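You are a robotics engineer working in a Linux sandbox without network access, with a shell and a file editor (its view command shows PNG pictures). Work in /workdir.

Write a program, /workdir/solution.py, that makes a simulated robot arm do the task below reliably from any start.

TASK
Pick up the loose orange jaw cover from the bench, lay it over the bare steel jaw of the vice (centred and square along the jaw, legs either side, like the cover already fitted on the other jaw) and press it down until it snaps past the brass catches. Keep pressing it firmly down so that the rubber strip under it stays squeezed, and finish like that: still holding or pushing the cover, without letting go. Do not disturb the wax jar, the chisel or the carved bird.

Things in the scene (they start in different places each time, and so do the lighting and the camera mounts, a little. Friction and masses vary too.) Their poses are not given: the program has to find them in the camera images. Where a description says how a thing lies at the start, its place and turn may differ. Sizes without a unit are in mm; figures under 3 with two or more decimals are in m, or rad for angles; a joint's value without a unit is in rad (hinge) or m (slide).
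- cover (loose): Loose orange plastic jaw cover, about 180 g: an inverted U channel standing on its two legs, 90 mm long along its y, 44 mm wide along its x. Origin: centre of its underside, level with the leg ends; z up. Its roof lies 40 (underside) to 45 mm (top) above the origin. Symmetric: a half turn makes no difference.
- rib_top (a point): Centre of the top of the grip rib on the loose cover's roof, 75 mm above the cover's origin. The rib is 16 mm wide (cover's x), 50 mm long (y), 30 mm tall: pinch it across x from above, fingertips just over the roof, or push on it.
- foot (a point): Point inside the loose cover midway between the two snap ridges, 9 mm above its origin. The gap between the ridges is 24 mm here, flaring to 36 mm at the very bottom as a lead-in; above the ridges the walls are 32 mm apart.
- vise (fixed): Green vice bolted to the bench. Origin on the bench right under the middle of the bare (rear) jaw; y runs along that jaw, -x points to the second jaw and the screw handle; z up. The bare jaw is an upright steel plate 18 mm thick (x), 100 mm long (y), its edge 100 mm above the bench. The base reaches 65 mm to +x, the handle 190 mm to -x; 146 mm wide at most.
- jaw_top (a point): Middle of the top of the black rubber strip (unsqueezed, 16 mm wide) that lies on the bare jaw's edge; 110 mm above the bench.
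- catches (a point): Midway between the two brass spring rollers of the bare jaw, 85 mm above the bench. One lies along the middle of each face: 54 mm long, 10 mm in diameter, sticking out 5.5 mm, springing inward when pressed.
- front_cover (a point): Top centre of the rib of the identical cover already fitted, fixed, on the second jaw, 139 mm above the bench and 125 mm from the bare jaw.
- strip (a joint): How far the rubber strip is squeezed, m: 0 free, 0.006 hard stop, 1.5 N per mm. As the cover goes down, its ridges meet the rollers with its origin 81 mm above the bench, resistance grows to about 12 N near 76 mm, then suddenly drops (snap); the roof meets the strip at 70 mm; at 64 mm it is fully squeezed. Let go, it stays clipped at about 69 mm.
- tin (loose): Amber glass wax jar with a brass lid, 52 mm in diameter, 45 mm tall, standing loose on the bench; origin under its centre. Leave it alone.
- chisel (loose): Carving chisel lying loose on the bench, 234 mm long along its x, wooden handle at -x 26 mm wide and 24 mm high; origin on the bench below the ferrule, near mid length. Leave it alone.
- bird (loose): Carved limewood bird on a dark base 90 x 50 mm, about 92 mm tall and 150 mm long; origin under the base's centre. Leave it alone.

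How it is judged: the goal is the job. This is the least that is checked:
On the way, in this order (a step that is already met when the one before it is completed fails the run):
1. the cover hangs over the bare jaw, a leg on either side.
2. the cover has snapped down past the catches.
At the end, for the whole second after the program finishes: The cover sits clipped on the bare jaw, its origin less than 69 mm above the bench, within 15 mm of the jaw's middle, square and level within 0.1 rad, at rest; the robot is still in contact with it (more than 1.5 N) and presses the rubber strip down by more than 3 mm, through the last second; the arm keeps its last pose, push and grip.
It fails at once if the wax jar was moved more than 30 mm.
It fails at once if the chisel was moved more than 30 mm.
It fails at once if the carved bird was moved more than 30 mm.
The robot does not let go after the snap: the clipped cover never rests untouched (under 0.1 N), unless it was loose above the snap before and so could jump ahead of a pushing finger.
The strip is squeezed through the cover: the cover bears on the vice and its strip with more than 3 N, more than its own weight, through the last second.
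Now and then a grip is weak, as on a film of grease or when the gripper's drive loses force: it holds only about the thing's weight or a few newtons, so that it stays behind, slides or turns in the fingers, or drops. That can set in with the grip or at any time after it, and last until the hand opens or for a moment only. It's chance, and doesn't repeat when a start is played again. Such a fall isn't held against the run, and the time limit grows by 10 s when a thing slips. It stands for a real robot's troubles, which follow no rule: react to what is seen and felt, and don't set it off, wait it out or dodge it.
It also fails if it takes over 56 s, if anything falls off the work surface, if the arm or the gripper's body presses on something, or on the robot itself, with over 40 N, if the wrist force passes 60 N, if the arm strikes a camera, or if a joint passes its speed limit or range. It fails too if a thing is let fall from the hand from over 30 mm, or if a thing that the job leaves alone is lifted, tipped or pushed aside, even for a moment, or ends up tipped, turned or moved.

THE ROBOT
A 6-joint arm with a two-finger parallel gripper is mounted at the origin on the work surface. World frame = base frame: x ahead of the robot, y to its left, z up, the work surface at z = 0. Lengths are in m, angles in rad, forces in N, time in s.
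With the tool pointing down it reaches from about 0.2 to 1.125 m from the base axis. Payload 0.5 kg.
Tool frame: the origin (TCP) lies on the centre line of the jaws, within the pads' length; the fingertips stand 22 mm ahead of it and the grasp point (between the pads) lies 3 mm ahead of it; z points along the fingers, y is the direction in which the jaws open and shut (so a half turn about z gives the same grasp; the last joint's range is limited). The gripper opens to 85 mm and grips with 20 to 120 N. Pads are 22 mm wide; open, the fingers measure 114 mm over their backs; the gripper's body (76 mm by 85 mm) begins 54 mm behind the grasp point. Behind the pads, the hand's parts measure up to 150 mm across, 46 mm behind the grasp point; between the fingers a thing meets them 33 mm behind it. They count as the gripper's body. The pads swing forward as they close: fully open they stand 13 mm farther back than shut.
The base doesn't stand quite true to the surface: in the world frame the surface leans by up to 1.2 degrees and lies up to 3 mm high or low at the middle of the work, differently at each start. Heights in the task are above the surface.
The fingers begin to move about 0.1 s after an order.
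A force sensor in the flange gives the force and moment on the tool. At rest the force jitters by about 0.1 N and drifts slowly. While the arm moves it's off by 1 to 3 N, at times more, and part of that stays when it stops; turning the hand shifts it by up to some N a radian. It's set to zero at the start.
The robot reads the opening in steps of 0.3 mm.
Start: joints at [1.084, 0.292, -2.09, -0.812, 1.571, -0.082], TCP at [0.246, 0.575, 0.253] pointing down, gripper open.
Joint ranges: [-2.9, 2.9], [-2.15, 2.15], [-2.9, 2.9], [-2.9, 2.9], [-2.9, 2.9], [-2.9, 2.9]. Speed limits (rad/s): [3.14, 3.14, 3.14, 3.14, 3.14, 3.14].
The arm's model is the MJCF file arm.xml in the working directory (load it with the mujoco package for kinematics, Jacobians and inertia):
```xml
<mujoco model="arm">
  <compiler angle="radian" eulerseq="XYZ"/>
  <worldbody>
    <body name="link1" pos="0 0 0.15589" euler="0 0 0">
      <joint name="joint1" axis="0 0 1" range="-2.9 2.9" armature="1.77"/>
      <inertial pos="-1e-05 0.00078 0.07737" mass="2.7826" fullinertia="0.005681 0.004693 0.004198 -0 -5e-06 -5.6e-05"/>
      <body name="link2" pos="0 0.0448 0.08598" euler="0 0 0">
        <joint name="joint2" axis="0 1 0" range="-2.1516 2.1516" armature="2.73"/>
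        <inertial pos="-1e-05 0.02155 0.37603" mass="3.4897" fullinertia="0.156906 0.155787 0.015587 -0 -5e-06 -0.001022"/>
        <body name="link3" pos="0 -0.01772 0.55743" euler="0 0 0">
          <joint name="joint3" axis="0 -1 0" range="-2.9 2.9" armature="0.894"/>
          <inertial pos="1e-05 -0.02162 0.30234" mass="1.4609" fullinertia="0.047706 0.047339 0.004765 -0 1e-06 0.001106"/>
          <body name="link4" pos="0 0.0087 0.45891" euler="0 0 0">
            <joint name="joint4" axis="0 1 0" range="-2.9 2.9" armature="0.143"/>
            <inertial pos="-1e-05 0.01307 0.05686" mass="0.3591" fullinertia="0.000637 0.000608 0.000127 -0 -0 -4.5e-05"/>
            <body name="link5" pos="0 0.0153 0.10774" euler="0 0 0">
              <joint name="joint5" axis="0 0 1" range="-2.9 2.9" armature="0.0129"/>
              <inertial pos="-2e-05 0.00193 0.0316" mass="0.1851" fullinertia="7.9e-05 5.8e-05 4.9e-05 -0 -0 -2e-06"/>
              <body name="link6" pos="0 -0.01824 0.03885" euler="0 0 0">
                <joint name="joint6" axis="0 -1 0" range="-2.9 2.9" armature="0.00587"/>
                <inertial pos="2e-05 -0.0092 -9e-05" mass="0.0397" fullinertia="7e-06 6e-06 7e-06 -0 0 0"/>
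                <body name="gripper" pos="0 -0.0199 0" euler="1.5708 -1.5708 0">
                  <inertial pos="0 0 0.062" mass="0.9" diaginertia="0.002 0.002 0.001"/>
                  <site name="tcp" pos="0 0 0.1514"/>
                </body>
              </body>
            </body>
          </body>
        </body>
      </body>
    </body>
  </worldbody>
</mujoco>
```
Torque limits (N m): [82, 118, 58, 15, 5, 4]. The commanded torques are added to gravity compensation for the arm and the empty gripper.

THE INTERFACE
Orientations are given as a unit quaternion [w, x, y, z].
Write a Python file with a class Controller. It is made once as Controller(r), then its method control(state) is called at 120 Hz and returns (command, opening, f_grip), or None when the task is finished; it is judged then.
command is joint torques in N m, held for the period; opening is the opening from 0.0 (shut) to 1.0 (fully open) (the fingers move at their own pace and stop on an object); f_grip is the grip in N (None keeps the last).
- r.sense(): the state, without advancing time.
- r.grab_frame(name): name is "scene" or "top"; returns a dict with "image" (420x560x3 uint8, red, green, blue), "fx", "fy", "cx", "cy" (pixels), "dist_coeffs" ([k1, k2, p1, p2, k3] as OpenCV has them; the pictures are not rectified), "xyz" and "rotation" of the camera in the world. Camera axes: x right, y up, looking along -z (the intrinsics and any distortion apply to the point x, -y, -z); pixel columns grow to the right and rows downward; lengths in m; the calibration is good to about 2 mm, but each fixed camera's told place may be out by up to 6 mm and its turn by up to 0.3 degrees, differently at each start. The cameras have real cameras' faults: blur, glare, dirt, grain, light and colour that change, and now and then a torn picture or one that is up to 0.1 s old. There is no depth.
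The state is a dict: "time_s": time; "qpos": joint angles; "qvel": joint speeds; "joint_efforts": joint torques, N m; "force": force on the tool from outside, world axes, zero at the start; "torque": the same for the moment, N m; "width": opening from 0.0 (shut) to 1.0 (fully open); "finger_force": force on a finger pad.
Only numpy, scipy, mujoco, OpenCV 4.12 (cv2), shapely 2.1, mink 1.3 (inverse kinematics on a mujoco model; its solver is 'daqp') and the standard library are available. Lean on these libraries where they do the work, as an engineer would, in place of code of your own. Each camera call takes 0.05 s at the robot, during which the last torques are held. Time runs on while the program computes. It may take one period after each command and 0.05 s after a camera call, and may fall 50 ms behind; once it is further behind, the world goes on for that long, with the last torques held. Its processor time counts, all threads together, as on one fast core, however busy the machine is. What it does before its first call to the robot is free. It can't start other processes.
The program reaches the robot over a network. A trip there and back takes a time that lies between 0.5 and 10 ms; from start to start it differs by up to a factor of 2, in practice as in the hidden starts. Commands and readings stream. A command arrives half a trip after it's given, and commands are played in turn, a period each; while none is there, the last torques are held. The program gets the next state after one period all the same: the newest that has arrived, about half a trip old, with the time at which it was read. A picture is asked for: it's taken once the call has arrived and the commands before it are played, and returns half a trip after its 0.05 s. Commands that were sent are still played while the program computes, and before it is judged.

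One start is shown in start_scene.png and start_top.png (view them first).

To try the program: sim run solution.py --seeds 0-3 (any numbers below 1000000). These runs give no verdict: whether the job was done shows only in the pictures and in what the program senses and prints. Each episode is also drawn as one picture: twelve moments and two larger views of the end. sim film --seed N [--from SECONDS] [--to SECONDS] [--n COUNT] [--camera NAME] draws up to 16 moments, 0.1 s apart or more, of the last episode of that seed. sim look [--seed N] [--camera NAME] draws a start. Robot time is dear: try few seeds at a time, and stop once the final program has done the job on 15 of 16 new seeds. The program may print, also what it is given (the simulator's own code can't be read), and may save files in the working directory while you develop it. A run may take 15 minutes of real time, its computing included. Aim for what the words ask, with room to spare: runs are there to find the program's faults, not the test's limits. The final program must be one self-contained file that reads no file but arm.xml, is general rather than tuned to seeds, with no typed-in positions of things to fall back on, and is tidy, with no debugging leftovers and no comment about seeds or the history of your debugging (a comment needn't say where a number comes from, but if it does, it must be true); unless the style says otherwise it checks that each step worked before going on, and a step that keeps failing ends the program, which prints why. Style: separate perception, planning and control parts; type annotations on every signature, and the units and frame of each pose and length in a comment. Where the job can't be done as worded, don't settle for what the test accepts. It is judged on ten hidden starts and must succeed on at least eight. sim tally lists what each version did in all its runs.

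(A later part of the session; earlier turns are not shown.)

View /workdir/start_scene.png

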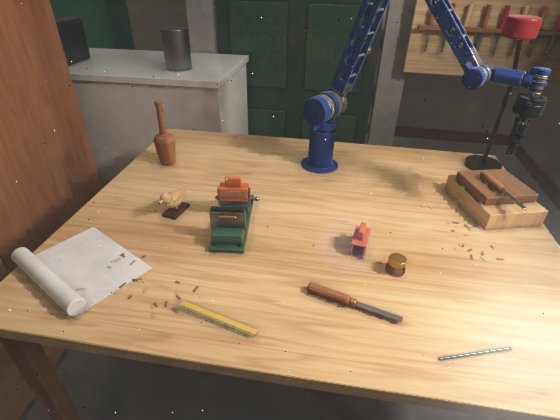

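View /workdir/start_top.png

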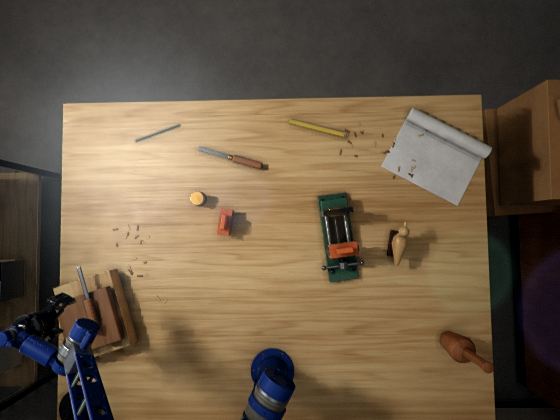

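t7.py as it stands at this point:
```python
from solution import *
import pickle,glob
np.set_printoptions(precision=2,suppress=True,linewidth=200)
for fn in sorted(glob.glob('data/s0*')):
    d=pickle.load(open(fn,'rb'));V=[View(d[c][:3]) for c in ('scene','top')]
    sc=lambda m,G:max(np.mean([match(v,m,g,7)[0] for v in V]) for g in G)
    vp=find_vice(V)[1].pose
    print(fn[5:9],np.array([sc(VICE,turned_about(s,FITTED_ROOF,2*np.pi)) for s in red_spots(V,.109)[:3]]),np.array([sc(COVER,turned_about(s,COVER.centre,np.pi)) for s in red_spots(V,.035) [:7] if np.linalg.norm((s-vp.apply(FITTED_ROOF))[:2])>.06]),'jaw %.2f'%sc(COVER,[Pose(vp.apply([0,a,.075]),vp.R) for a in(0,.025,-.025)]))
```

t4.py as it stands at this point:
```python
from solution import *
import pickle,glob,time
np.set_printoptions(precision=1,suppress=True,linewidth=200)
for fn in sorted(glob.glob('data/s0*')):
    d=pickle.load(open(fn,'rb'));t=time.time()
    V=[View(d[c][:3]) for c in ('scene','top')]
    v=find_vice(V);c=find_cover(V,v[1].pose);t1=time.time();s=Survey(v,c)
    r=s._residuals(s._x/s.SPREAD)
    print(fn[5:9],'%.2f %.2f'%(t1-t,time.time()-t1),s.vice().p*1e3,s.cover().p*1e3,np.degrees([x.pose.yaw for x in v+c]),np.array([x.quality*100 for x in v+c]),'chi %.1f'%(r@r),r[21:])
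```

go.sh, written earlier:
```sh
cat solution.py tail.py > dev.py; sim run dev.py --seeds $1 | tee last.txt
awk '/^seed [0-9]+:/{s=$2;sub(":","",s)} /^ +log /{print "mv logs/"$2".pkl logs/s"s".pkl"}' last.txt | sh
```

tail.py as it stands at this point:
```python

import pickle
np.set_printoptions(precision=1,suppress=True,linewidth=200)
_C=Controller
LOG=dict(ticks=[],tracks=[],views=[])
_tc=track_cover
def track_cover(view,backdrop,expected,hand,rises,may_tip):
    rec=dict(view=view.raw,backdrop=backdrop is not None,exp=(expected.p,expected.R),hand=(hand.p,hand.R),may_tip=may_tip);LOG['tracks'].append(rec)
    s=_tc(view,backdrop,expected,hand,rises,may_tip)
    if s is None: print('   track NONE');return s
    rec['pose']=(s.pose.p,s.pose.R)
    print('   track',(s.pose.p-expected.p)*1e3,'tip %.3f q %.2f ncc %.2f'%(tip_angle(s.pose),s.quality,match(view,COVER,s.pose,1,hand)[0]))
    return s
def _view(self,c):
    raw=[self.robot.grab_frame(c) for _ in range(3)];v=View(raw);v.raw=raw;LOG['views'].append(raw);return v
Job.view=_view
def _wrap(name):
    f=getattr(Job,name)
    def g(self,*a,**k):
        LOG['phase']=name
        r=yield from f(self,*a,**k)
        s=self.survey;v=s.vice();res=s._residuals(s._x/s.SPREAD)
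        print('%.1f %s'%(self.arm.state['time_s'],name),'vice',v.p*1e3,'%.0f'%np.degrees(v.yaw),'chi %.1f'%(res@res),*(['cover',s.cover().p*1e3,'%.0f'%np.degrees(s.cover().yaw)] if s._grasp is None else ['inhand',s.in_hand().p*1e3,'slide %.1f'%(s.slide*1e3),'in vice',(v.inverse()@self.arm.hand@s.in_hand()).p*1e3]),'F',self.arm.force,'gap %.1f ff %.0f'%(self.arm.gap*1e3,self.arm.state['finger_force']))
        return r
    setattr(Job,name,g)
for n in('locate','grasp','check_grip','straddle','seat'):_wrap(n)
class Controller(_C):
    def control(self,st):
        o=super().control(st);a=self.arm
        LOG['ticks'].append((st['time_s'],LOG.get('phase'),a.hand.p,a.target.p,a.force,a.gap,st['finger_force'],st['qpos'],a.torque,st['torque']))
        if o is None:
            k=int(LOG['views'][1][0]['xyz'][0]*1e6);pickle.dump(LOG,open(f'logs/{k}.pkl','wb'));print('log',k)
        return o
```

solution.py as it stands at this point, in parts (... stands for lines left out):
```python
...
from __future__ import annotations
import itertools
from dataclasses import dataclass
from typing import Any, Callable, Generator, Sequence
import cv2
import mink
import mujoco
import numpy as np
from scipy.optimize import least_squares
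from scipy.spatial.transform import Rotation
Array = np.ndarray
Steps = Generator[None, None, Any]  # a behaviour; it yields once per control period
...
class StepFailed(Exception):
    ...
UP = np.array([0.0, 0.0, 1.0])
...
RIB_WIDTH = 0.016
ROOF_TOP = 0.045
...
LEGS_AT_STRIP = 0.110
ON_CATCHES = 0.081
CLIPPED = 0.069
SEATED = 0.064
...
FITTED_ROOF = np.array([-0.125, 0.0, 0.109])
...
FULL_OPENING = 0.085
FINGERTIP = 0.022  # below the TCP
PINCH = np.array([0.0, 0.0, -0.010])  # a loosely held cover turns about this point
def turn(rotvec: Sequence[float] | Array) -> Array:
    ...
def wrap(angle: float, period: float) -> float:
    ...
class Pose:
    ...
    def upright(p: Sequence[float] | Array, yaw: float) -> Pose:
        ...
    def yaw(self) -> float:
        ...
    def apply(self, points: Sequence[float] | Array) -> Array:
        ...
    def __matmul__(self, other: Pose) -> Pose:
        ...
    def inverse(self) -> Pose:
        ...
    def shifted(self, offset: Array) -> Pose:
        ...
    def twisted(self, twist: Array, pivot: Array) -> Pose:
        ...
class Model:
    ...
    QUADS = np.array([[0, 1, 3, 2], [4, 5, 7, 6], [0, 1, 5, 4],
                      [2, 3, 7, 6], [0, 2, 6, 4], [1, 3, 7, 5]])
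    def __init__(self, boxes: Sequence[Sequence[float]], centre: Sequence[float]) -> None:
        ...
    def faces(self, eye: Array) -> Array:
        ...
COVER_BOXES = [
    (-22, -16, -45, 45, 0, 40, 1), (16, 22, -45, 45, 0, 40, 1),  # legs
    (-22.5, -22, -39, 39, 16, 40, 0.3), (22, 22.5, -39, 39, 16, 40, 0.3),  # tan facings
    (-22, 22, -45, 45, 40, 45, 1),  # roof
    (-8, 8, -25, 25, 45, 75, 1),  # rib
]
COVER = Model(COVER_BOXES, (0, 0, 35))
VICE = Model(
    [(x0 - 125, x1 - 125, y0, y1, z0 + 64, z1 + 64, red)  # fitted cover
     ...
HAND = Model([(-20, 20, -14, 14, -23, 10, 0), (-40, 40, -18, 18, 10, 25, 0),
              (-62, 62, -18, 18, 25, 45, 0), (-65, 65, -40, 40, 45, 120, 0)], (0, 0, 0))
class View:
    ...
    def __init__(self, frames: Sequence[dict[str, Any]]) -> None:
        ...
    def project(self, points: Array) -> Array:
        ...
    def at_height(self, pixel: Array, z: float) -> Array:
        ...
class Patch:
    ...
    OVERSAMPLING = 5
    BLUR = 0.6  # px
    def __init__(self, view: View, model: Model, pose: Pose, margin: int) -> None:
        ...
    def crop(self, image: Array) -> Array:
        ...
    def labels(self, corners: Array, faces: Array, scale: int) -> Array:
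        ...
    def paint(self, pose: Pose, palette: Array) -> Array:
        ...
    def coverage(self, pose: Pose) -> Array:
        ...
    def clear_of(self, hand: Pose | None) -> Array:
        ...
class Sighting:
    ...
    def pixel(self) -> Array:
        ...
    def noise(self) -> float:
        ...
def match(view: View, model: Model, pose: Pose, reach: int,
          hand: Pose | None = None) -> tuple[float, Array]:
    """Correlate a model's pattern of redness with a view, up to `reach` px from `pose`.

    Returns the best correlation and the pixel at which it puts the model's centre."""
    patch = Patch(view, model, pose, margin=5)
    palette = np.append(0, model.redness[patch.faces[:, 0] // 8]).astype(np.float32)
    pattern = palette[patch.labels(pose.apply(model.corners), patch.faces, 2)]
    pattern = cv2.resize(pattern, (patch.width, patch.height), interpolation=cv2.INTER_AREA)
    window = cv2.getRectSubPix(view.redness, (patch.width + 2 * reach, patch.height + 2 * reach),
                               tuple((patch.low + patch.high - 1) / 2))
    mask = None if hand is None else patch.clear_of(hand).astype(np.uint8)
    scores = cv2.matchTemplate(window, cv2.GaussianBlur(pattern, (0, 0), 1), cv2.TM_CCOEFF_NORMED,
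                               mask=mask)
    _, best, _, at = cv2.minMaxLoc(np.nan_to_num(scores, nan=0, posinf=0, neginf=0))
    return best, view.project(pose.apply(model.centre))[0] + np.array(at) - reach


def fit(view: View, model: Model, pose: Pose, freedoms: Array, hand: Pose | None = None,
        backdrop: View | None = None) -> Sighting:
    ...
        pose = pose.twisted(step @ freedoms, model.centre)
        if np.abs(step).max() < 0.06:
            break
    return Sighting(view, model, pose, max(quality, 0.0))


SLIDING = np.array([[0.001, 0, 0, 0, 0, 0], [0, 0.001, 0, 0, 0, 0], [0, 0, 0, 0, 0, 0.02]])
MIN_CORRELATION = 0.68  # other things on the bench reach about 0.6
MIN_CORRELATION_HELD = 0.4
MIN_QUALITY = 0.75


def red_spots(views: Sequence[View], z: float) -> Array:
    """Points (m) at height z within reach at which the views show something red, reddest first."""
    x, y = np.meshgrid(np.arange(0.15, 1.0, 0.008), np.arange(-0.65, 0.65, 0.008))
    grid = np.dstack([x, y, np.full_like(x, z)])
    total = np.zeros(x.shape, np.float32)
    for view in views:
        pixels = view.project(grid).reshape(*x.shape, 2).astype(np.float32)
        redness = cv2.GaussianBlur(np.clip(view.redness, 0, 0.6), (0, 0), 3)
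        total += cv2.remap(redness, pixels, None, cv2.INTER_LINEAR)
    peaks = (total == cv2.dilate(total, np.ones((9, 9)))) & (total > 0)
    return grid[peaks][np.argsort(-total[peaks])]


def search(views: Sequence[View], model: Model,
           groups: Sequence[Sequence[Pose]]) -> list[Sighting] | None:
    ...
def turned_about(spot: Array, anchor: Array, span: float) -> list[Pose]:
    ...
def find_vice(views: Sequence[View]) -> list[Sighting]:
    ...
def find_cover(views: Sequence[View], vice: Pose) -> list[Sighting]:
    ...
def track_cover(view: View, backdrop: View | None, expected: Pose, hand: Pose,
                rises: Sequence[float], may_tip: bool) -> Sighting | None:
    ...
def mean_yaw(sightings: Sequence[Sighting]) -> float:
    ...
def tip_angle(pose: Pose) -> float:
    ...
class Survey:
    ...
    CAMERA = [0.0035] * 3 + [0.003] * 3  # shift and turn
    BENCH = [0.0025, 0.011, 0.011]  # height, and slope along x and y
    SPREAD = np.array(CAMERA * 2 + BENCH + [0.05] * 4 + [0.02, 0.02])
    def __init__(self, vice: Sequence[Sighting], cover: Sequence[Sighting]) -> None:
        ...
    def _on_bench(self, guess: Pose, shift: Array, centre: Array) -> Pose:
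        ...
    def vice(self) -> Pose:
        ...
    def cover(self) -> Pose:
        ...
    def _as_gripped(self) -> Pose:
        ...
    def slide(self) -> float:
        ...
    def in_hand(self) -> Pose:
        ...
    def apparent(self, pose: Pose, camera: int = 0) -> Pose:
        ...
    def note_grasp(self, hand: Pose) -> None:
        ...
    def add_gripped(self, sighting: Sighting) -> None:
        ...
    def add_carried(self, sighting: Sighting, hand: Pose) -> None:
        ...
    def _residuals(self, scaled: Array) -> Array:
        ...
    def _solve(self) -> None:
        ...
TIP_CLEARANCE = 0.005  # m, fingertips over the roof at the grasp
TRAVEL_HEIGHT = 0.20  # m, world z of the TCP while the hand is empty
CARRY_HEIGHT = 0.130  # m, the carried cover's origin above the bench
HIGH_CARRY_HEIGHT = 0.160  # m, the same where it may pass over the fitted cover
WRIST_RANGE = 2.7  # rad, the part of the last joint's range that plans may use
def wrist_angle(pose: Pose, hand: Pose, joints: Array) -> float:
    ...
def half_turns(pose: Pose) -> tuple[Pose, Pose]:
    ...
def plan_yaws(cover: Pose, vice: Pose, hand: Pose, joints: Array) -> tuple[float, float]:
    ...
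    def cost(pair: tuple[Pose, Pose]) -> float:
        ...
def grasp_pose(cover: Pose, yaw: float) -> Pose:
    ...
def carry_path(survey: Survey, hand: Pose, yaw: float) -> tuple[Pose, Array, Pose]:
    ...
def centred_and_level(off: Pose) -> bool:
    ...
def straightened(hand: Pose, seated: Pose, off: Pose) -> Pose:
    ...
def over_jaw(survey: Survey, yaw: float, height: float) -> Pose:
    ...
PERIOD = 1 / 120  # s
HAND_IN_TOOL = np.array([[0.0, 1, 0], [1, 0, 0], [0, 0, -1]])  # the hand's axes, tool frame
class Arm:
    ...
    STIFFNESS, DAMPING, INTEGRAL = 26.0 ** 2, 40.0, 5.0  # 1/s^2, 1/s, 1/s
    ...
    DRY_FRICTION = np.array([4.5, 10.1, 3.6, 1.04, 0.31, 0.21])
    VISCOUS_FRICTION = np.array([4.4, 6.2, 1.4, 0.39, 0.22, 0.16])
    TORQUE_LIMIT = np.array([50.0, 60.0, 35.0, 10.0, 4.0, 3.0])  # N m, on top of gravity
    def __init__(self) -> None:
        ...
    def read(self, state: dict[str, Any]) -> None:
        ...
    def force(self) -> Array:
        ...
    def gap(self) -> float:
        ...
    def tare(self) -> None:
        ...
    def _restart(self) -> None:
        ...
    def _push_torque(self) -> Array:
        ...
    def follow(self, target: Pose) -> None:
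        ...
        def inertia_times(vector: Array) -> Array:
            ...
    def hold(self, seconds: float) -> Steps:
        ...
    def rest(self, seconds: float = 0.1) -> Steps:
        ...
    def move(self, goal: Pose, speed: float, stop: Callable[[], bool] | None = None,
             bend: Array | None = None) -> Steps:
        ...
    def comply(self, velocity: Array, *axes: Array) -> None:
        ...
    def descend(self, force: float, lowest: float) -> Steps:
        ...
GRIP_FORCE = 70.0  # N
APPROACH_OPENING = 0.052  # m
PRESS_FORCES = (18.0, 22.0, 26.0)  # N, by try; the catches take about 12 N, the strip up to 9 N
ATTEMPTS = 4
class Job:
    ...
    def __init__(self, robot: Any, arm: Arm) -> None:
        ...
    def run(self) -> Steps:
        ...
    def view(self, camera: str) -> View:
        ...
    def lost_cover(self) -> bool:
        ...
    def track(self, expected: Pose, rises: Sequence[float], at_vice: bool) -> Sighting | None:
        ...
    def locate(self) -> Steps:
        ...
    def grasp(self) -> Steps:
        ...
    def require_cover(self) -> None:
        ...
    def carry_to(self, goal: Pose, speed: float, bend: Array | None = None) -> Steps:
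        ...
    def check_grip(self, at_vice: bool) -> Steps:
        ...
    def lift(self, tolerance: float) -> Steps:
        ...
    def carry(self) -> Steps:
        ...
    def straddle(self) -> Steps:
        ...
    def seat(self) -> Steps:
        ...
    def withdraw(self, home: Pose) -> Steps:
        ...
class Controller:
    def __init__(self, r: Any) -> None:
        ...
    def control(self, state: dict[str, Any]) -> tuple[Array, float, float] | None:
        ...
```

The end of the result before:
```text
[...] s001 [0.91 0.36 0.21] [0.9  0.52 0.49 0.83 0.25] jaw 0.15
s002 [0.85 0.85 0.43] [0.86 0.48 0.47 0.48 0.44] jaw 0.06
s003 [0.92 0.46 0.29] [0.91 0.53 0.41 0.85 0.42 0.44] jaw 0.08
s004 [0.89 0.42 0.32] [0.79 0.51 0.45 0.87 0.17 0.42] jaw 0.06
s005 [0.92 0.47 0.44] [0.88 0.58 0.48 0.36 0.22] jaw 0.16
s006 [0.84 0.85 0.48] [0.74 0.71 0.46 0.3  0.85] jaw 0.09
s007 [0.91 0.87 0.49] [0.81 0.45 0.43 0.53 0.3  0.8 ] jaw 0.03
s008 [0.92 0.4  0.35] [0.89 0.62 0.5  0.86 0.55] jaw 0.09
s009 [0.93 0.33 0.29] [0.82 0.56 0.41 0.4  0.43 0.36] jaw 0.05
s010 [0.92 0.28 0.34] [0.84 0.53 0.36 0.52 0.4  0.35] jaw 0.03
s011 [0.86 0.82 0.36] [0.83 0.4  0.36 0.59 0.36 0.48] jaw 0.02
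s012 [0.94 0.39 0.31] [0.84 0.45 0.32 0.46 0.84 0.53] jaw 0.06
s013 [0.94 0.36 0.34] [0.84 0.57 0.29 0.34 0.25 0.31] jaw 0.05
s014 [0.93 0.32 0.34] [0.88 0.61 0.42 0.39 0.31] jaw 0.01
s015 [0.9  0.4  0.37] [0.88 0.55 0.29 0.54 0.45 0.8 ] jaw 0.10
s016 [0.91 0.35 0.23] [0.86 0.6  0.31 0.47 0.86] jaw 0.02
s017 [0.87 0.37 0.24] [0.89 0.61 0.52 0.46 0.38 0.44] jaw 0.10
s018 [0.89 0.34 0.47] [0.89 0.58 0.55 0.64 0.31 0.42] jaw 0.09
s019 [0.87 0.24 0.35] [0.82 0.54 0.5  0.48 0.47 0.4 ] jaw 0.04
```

```bash
cd /workdir; cat > t8.py <<'E'
from solution import *
import pickle,glob
np.set_printoptions(precision=3,suppress=True,linewidth=200)
rows=[]
for n in(0,4,6,11):
    d=pickle.load(open('data/s%03d.pkl'%n,'rb'));V=[View(d[c][:3]) for c in ('scene','top')]
    vp=find_vice(V)[1].pose;print(n,vp.apply(FITTED_ROOF),[c.pose.p for c in find_cover(V,vp)])
    for s in red_spots(V,.035)[:7]: print('  ',s,np.array(max(([match(v,COVER,g,7)[0] for v in V] for g in turned_about(s,COVER.centre,np.pi)),key=sum)))
    rows.append(np.hstack([v.redness[100:350] for v in V]))
cv2.imwrite('v.png',np.clip(np.vstack(rows)*200+128,0,255))
E
python t8.py
```

View /workdir/v.png

```text
0 [ 0.56  -0.059  0.109] [array([0.567, 0.42 , 0.   ]), array([ 0.594,  0.418, -0.   ])]
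   [0.59  0.406 0.035] [0.731 0.894]
   [ 0.566 -0.042  0.035] [-0.175  0.794]
   [ 0.438 -0.066  0.035] [0.7   0.324]
   [ 0.43  -0.114  0.035] [0.634 0.313]
   [0.934 0.646 0.035] [1.    0.611]
   [0.206 0.622 0.035] [0.29  0.332]
   [0.966 0.518 0.035] [0.328 0.164]
4 [0.554 0.038 0.109] [array([0.904, 0.642, 0.   ]), array([ 0.908,  0.668, -0.   ])]
   [0.67  0.278 0.035] [0.627 0.945]
   [0.55  0.022 0.035] [0.023 0.834]
   [0.422 0.006 0.035] [0.736 0.291]
   [ 0.91  -0.65   0.035] [0.279 0.625]
   [0.918 0.646 0.035] [1.    0.739]
   [0.238 0.622 0.035] [0.041 0.308]
   [0.982 0.518 0.035] [0.509 0.333]
6 [ 0.491 -0.108  0.109] [array([0.904, 0.641, 0.   ]), array([ 0.905,  0.671, -0.   ])]
   [0.534 0.382 0.035] [0.659 0.829]
   [0.518 0.326 0.035] [0.599 0.82 ]
   [ 0.494 -0.082  0.035] [-0.106  0.792]
   [ 0.486 -0.138  0.035] [-0.018  0.818]
   [ 0.382 -0.098  0.035] [0.546 0.383]
   [ 0.998 -0.442  0.035] [0.454 0.14 ]
   [0.918 0.646 0.035] [1.    0.692]
11 [ 0.463 -0.065  0.109] [array([0.429, 0.288, 0.   ]), array([ 0.418,  0.289, -0.   ])]
   [0.414 0.27  0.035] [0.762 0.891]
   [ 0.366 -0.058  0.035] [0.524 0.268]
   [ 0.454 -0.098  0.035] [0.06  0.807]
   [ 0.998 -0.434  0.035] [0.559 0.165]
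   [0.75  0.094 0.035] [0.415 0.76 ]
   [0.246 0.51  0.035] [0.339 0.373]
   [ 0.582 -0.53   0.035] [0.442 0.516]
[ WARN:0@22.372] global loadsave.cpp:1063 imwrite_ Unsupported depth image for selected encoder is fallbacked to CV_8U.
```

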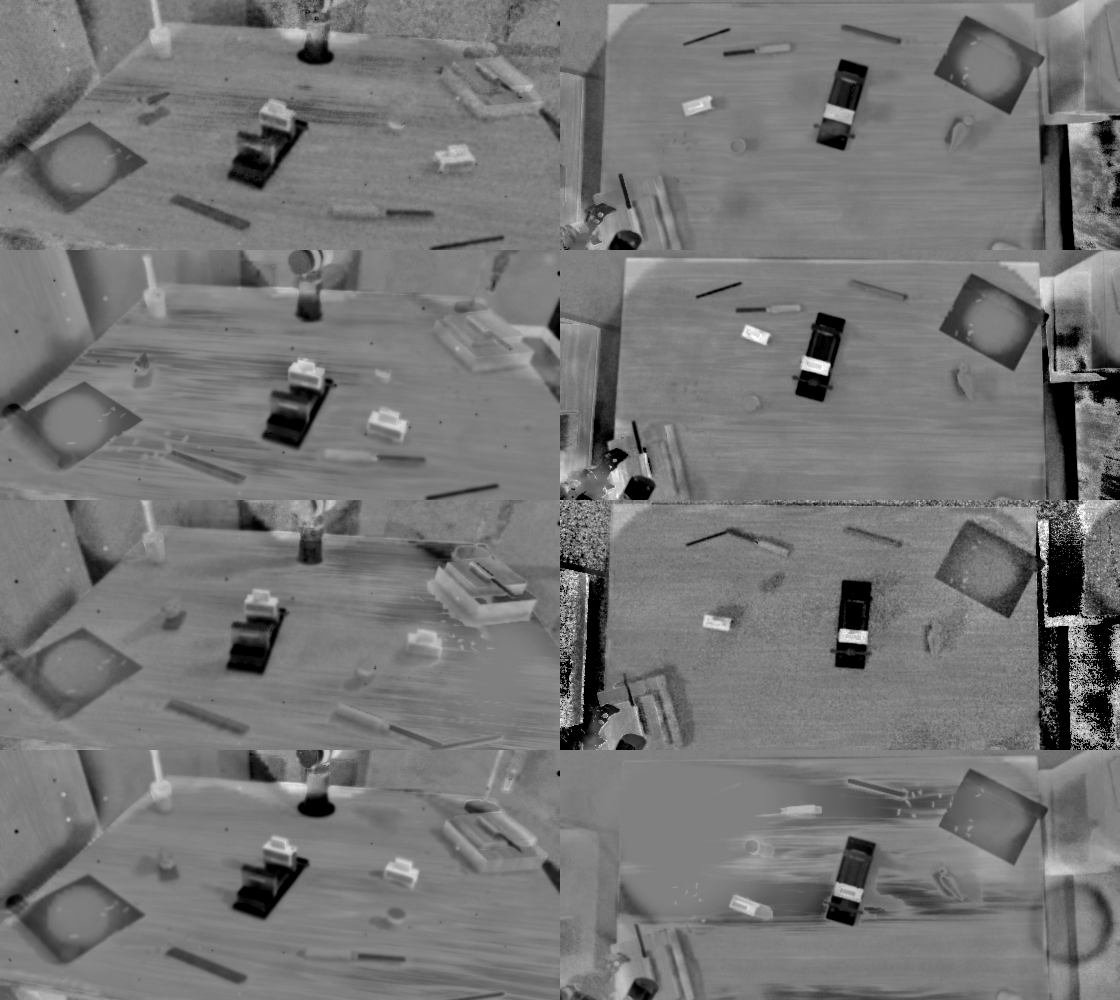

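```bash
cd /workdir; python - <<'E'
s=open('solution.py').read()
def rep(a,b):
    global s
    assert s.count(a)==1,a
    s=s.replace(a,b)
rep("""    total = np.zeros(x.shape, np.float32)
""","""    total, in_sight = np.zeros(x.shape, np.float32), np.ones(x.shape, bool)
""")
rep("""        redness = cv2.GaussianBlur(np.clip(view.redness, 0, 0.6), (0, 0), 3)
""","""        in_sight &= ((pixels > 15) & (pixels < np.array(view.redness.shape[::-1]) - 15)).all(2)
        redness = cv2.GaussianBlur(np.clip(view.redness, 0, 0.6), (0, 0), 6)
""")
rep("np.ones((9, 9)))) & (total > 0)","np.ones((9, 9)))) & in_sight")
rep("""    palette = np.append(0, model.redness[patch""","""    pixel = view.project(pose.apply(model.centre))[0]
    if min(patch.width, patch.height) < 15:  # off the picture
        return 0.0, pixel
    palette = np.append(0, model.redness[patch""")
rep("return best, view.project(pose.apply(model.centre))[0] + np.array(at) - reach","return best, pixel + np.array(at) - reach")
open('solution.py','w').write(s)
E
export OMP_NUM_THREADS=1; python t7.py >o7 & python t4.py; wait; cat o7
```

```text
s000 3.89 0.45 [674.4 -95.4  -0.8] [587.6 414.7   4.9] [-16.6 -16.6  17.6  16.2] [97.2 95.3 96.9 97.6] chi 6.6 [ 0.  -0.  -0.   0.3  0.  -0.  -0.   0.2]
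s001 2.59 0.36 [541.9  79.8   1.5] [672.7 216.5  -2.5] [15.1 15.4 94.3 94.3] [98.1 98.1 96.4 98.3] chi 7.8 [ 0.3  0.4 -0.2 -0.5  0.4  0.2 -0.3 -0.4]
s002 3.47 0.23 [697.2 -81.4  -1.1] [517.8 172.3   1.6] [-13.8 -14.1  43.7  42.8] [97.5 97.7 96.2 94.2] chi 2.1 [-0.3 -0.2  0.3  0.3 -0.3 -0.1  0.4  0.2]
s003 2.71 0.30 [644.9 -84.6  -0.6] [643.9 202.2  -0.3] [ 2.9  2.8 77.4 76.7] [97.8 97.9 95.7 97.4] chi 0.5 [ 0.  -0.  -0.1 -0.   0.  -0.  -0.1 -0. ]
s004 2.84 0.24 [676.7   6.6   0.8] [664.3 251.3   0.1] [-14.2 -14.8 160.6 159.6] [97.5 97.6 97.2 97.3] chi 2.0 [ 0.4  0.1 -0.4  0.   0.5  0.  -0.5 -0.1]
s005 2.28 0.23 [ 574.1 -100.    -1.4] [512.6 171.2   1.6] [ -6.9  -7.6 104.3 105.1] [97.4 97.3 94.5 97.8] chi 3.4 [ 0.4 -0.2 -0.5  0.4  0.5 -0.3 -0.4  0.2]
s006 3.90 0.24 [ 617.  -115.9   -0.7] [531.5 351.4   0.3] [ -4.   -4.2 169.3 170.6] [97.8 97.1 96.8 92.8] chi 0.2 [ 0.  -0.  -0.1  0.   0.  -0.  -0.1  0. ]
s007 2.52 0.25 [630.7 -44.4  -1.4] [612.1 347.8   2.8] [-9.5 -9.3 72.9 73.5] [97.8 97.7 96.4 96.1] chi 2.9 [ 0.1 -0.1 -0.2  0.2  0.2 -0.1 -0.3  0.2]
s008 2.34 0.22 [639.  -44.5  -0.7] [384.1 212.8  -1.3] [  9.8   9.8 131.7 136.5] [97.3 98.  96.1 96.6] chi 2.1 [ 0.3 -0.  -0.3 -0.1  0.3 -0.  -0.4 -0.1]
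s009 2.23 0.23 [ 555.4 -156.6    0.9] [505.3 304.6   0.3] [  9.6   9.4 173.  178.2] [97.6 96.8 97.4 79.7] chi 1.0 [-0.1  0.   0.1  0.  -0.2  0.1  0.5  0.1]
s010 2.50 0.23 [617.4 -95.2  -1.3] [571.5 245.5   0.9] [-11.8 -12.2  56.7  54.4] [97.8 97.7 95.9 97.4] chi 1.0 [-0.  -0.1 -0.   0.1 -0.1 -0.1 -0.   0.1]
s011 2.67 0.23 [ 586.6 -100.9    0.2] [422.3 289.3  -1.7] [-16.4 -15.9 156.9 158.9] [98.2 97.9 97.7 94.1] chi 1.7 [ 0.2  0.  -0.2 -0.1  0.2 -0.  -0.3 -0.1]
s012 2.23 0.36 [ 666.3 -105.9    1.8] [561.7 357.   -3.3] [-11.3 -11.3  45.2  43.6] [97.7 97.5 94.8 96.1] chi 3.0 [-0.2  0.1  0.3 -0.3 -0.2  0.1  0.3 -0.2]
s013 2.57 0.25 [ 557.9 -114.2   -0.3] [515.7 323.5   1.3] [ -8.   -8.2 145.2 146. ] [98.1 96.9 96.9 96. ] chi 2.2 [-0.3 -0.   0.3  0.  -0.4  0.1  0.4  0.1]
s014 2.33 0.23 [664.8 -84.8   1.9] [449.3 228.   -2.5] [12.  12.5 12.  13.8] [97.  97.3 95.2 96.5] chi 2.4 [ 0.2  0.2 -0.2 -0.3  0.3  0.1 -0.3 -0.2]
s015 2.62 0.36 [575.6  18.5  -0.9] [510.7 183.1  -0.2] [-15.4 -15.6  16.3  15.9] [97.8 97.4 96.9 97. ] chi 0.8 [-0.  -0.2  0.   0.2 -0.  -0.2  0.1  0.1]
s016 2.98 0.39 [656.  -72.9  -0.5] [570.3 175.2  -1.7] [-5.3 -5.5 82.9 83.2] [97.5 96.7 92.1 95.7] chi 3.8 [-0.1  0.1  0.  -0.3 -0.2  0.1  0.  -0.2]
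s017 3.21 0.29 [ 660.4 -207.9   -2.1] [402.6 168.6  -0.1] [ -4.3  -4.5 127.5 129. ] [97.  97.7 95.5 97.7] chi 3.4 [ 0.1 -0.1  0.   0.   0.1 -0.1  0.   0. ]
s018 2.45 0.26 [639.6 -53.3   0.9] [374.6 229.8  -2.1] [-14.7 -14.2  25.1  25.3] [97.7 97.5 96.9 92.5] chi 1.4 [ 0.1  0.1 -0.1 -0.2  0.1  0.1 -0.3 -0.2]
s019 2.95 0.24 [650.5 -25.5   0.5] [424.2 382.    1.1] [-15.  -14.7 146.6 144.6] [98.  97.5 97.7 93.8] chi 1.3 [ 0.1  0.  -0.1  0.1  0.2  0.  -0.2  0. ]
s000 [0.87 0.44 0.37] [0.81 0.5  0.31 0.38 0.41 0.41] jaw 0.08
s001 [0.91 0.37 0.44] [0.91 0.52 0.48 0.25 0.36 0.39] jaw 0.15
s002 [0.88 0.42 0.43] [0.85 0.52 0.35 0.45 0.33 0.46] jaw 0.06
s003 [0.92 0.46 0.45] [0.91 0.54 0.47 0.4  0.26 0.42] jaw 0.08
s004 [0.89 0.51 0.31] [0.84 0.52 0.39 0.15 0.42 0.48] jaw 0.06
s005 [0.92 0.45 0.45] [0.89 0.58 0.36 0.48 0.21 0.58] jaw 0.15
s006 [0.87 0.48 0.29] [0.77 0.3  0.5  0.27 0.37 0.29] jaw 0.09
s007 [0.91 0.49 0.34] [0.81 0.48 0.3  0.37 0.38 0.3 ] jaw 0.04
s008 [0.92 0.4  0.36] [0.89 0.62 0.55 0.5  0.5  0.43] jaw 0.09
s009 [0.92 0.3  0.29] [0.83 0.56 0.43 0.43 0.42 0.61] jaw 0.04
s010 [0.93 0.44 0.34] [0.84 0.5  0.35 0.33 0.36 0.3 ] jaw 0.04
s011 [0.87 0.37 0.4 ] [0.83 0.39 0.45 0.59 0.47 0.4 ] jaw 0.02
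s012 [0.94 0.31 0.4 ] [0.84 0.45 0.32 0.53 0.36 0.49] jaw 0.06
s013 [0.94 0.4  0.38] [0.84 0.57 0.41 0.3  0.33 0.31] jaw 0.05
s014 [0.93 0.35 0.48] [0.88 0.59 0.42 0.4  0.39 0.49] jaw 0.01
s015 [0.9  0.4  0.46] [0.87 0.55 0.54 0.45 0.44 0.5 ] jaw 0.10
s016 [0.91 0.44 0.38] [0.86 0.6  0.48 0.28 0.51 0.33] jaw 0.02
s017 [0.87 0.36 0.4 ] [0.89 0.55 0.47 0.52 0.45 0.45] jaw 0.10
s018 [0.89 0.47 0.34] [0.89 0.58 0.55 0.64 0.29 0.42] jaw 0.10
s019 [0.88 0.35 0.39] [0.82 0.53 0.36 0.47 0.3  0.4 ] jaw 0.04
```

```bash
cd /workdir; sed -i 's/MIN_CORRELATION = 0.68  # other things on the bench reach about 0.6/MIN_CORRELATION = 0.66  # other things on the bench score less/' solution.py
python - <<'E'
t=open('tail.py').read()
t=t.replace("for n in('locate','grasp','check_grip','straddle','seat')","for n in('locate','grasp','check_grip','carry','straddle','seat')")
t=t.replace("        return o\n","""        if o is not None and FAULT:
            if LOG.get('phase')==FAULT[0] and 't0' not in LOG and (FAULT[0]!='check_grip' or a.hand.p[2]>.15): LOG['t0']=st['time_s']
            if 't0' in LOG and 0<st['time_s']-LOG['t0']-FAULT[1]<FAULT[2]: o=(o[0],FAULT[3]/85,o[2])
        return o
""")
open('tail.py','w').write(t)
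E
sed -i 's/^cat solution.py tail.py > dev.py/cat solution.py tail.py > dev.py; echo "FAULT=${2:-None}" >> dev.py/' go.sh
sh go.sh 10 "('carry',1.3,.35,20)"; sh go.sh 11 "('check_grip',0,.35,20)"; sh go.sh 12 "('seat',0,9,15.8)"
```

```text
seed 10: ran (27.81 s, 1.69 s of it while the program computed)
  peaks (forces smoothed over 0.04 s; joint_speed as a share of its limit): {'wrist_N': 9.12, 'joint_speed': 0.37}
  printed:
    1.0 locate vice [617.3 -95.2  -1.4] -12 chi 1.0 cover [571.5 245.5   1. ] 55 F [0.  0.  0.5] gap 85.0 ff 0
       track [0.3 1.7 0.5] tip -0.000 q 0.93 ncc 0.76
    5.8 grasp vice [616.5 -96.5  -1.5] -12 chi 1.7 inhand [  0.   -0.1 -72.2] slide 0.0 in vice [-115.6  325.2    2.5] F [0.5 0.5 2.5] gap 14.9 ff 71
       track [-0.  -0.2 -6.6] tip -0.001 q 0.95 ncc 0.75
    6.7 check_grip vice [616.6 -96.4  -1.4] -12 chi 1.9 inhand [  0.   -0.1 -78.8] slide 6.6 in vice [-116.1  324.8   10.2] F [-0.1 -0.2 -3. ] gap 14.3 ff 74
    Attempt 1 failed: the grip proved weak when the cover was lifted.
    10.9 locate vice [617.4 -95.2  -1.4] -12 chi 1.0 cover [573.2 247.9   1. ] 55 F [-1.5 -1.4 -0.7] gap 52.0 ff 0
       track [ 0.2  0.9 -0.6] tip -0.000 q 0.93 ncc 0.78
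    15.7 grasp vice [616.8 -96.   -1.4] -12 chi 1.2 inhand [  0.   -0.2 -72.4] slide 0.0 in vice [-114.7  327.3    2.3] F [0.2 0.7 2. ] gap 14.6 ff 71
       track [0.1 0.6 0. ] tip -0.000 q 0.94 ncc 0.74
    16.6 check_grip vice [616.7 -96.2  -1.4] -12 chi 1.4 inhand [  0.   -0.2 -72.3] slide -0.1 in vice [-114.9  327.4   16.7] F [ 0.1 -0.2 -3. ] gap 14.6 ff 70
    Attempt 2 failed: the cover slipped out of the fingers.
    Attempt 3 failed: the cover is not to be seen standing on the bench or on the jaw.
    Attempt 4 failed: the cover is not to be seen standing on the bench or on the jaw.
    Giving up: no attempt worked.
    log 533936
seed 10 drawn, picture: /workdir/pics/film_37_10.png
1 run
seed 11: ran (22.64 s, 1.43 s of it while the program computed)
  peaks (forces smoothed over 0.04 s; joint_speed as a share of its limit): {'wrist_N': 33.39, 'joint_speed': 0.39}
  printed:
    0.9 locate vice [ 586.6 -100.7    0.2] -16 chi 1.8 cover [422.5 289.4  -1.8] 159 F [ 0.3 -0.1  0.3] gap 85.0 ff 0
       track [0.2 0.9 3.5] tip 0.000 q 0.98 ncc 0.60
    5.5 grasp vice [ 590.3 -101.6    0.7] -16 chi 3.2 inhand [  0.   -0.3 -71.7] slide 0.0 in vice [-269.2  329.2   -1.5] F [-0.2 -0.1 -1.5] gap 14.3 ff 69
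       track [ 0.1  0.4 -0.1] tip 0.000 q 0.97 ncc 0.63
    6.3 check_grip vice [ 590.5 -101.6    0.7] -16 chi 3.5 inhand [  0.   -0.2 -71.8] slide 0.2 in vice [-269.5  329.1   12.8] F [ 0.1 -0.3 -2.1] gap 14.3 ff 69
    9.1 carry vice [ 590.5 -101.6    0.7] -16 chi 3.5 inhand [  0.   -0.2 -71.8] slide 0.2 in vice [  0.    0.  129.8] F [-0.1  0.1 -1.8] gap 14.3 ff 69
       track [  1.5  10.3 -33.1] tip 0.226 q 0.88 ncc 0.46
    9.8 check_grip vice [ 589.5 -101.5    1.7] -16 chi 7.0 inhand [   0.    12.5 -101.4] slide 32.3 in vice [ 1.  13.  99.2] F [-0.   0.2 -0. ] gap 20.0 ff 0
    Attempt 1 failed: the cover slipped out of the fingers.
    14.4 locate vice [ 585.1 -101.    -0.7] -16 chi 0.9 cover [594.6 -94.2  75.6] -15 F [-0.3 -0.2 -0.4] gap 52.0 ff 0
       track [-0.5  2.   9.1] tip -0.001 q 0.96 ncc 0.59
    19.7 grasp vice [ 592.5 -101.6   -0.1] -16 chi 13.9 inhand [  0.    0.8 -68.7] slide 0.0 in vice [-1.2  8.4 79.4] F [-2.6  1.4  1.7] gap 14.9 ff 70
       track [-0.2  0.4 -0.1] tip -0.005 q 0.95 ncc 0.68
    Pressing with 32.9 N; the cover is seen -0.1 mm above its stop, 0.4 mm off centre, tipped by -0.005 rad.
    21.3 seat vice [ 592.5 -101.6   -0.1] -16 chi 13.9 inhand [  0.    0.8 -68.7] slide 0.0 in vice [-0.5  0.1 61.9] F [-5.4  1.  32.9] gap 14.9 ff 74
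    log 476851
seed 11 drawn, picture: /workdir/pics/film_38_11.png
1 run
seed 12: ran (14.43 s, 0.79 s of it while the program computed)
  peaks (forces smoothed over 0.04 s; joint_speed as a share of its limit): {'wrist_N': 17.54, 'joint_speed': 0.58}
  printed:
    0.9 locate vice [ 666.3 -105.9    1.7] -11 chi 2.9 cover [561.6 356.9  -3.2] 44 F [-0.3  0.1  0.2] gap 85.0 ff 0
       track [0.8 2.6 1.9] tip 0.002 q 0.95 ncc 0.74
    5.6 grasp vice [ 665.1 -107.8    1.3] -11 chi 7.7 inhand [  0.   -0.  -71.9] slide 0.0 in vice [-192.3  435.6   -4.1] F [0.2 0.9 1.6] gap 14.6 ff 70
       track [-0.1 -0.3 -0.4] tip 0.002 q 0.95 ncc 0.77
    6.5 check_grip vice [ 665.1 -107.6    1.4] -11 chi 7.7 inhand [  0.   -0.  -72.3] slide 0.4 in vice [-192.7  435.2    9.7] F [ 0.1  0.2 -2.7] gap 14.6 ff 70
    9.4 carry vice [ 665.1 -107.6    1.4] -11 chi 7.7 inhand [  0.   -0.  -72.3] slide 0.4 in vice [  0.1   0.1 129.7] F [ 0.4 -0.1 -2.6] gap 14.6 ff 70
       track [-0.8  2.   1.7] tip 0.018 q 0.98 ncc 0.58
    10.0 check_grip vice [ 663.3 -107.3    0.1] -11 chi 9.4 inhand [  0.   -3.4 -69.3] slide -4.3 in vice [  2.    3.5 134. ] F [ 0.6 -0.2 -2.4] gap 14.6 ff 70
    11.8 straddle vice [ 663.3 -107.3    0.1] -11 chi 9.4 inhand [  0.   -3.4 -69.3] slide -4.3 in vice [ 0.2  0.  91. ] F [-0.2  0.2  0.6] gap 14.6 ff 70
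       track [-0.  -1.7  4.2] tip 0.030 q 0.98 ncc 0.67
    Pressing with 19.3 N; the cover is seen 4.2 mm above its stop, 1.7 mm off centre, tipped by 0.029 rad.
    13.1 seat vice [ 663.3 -107.3    0.1] -11 chi 9.4 inhand [  0.   -3.4 -69.3] slide -4.3 in vice [ 1.1  0.  67.2] F [-1.5  0.3 19.3] gap 16.0 ff 8
    log 482842
seed 12 drawn, picture: /workdir/pics/film_39_12.png
1 run
```

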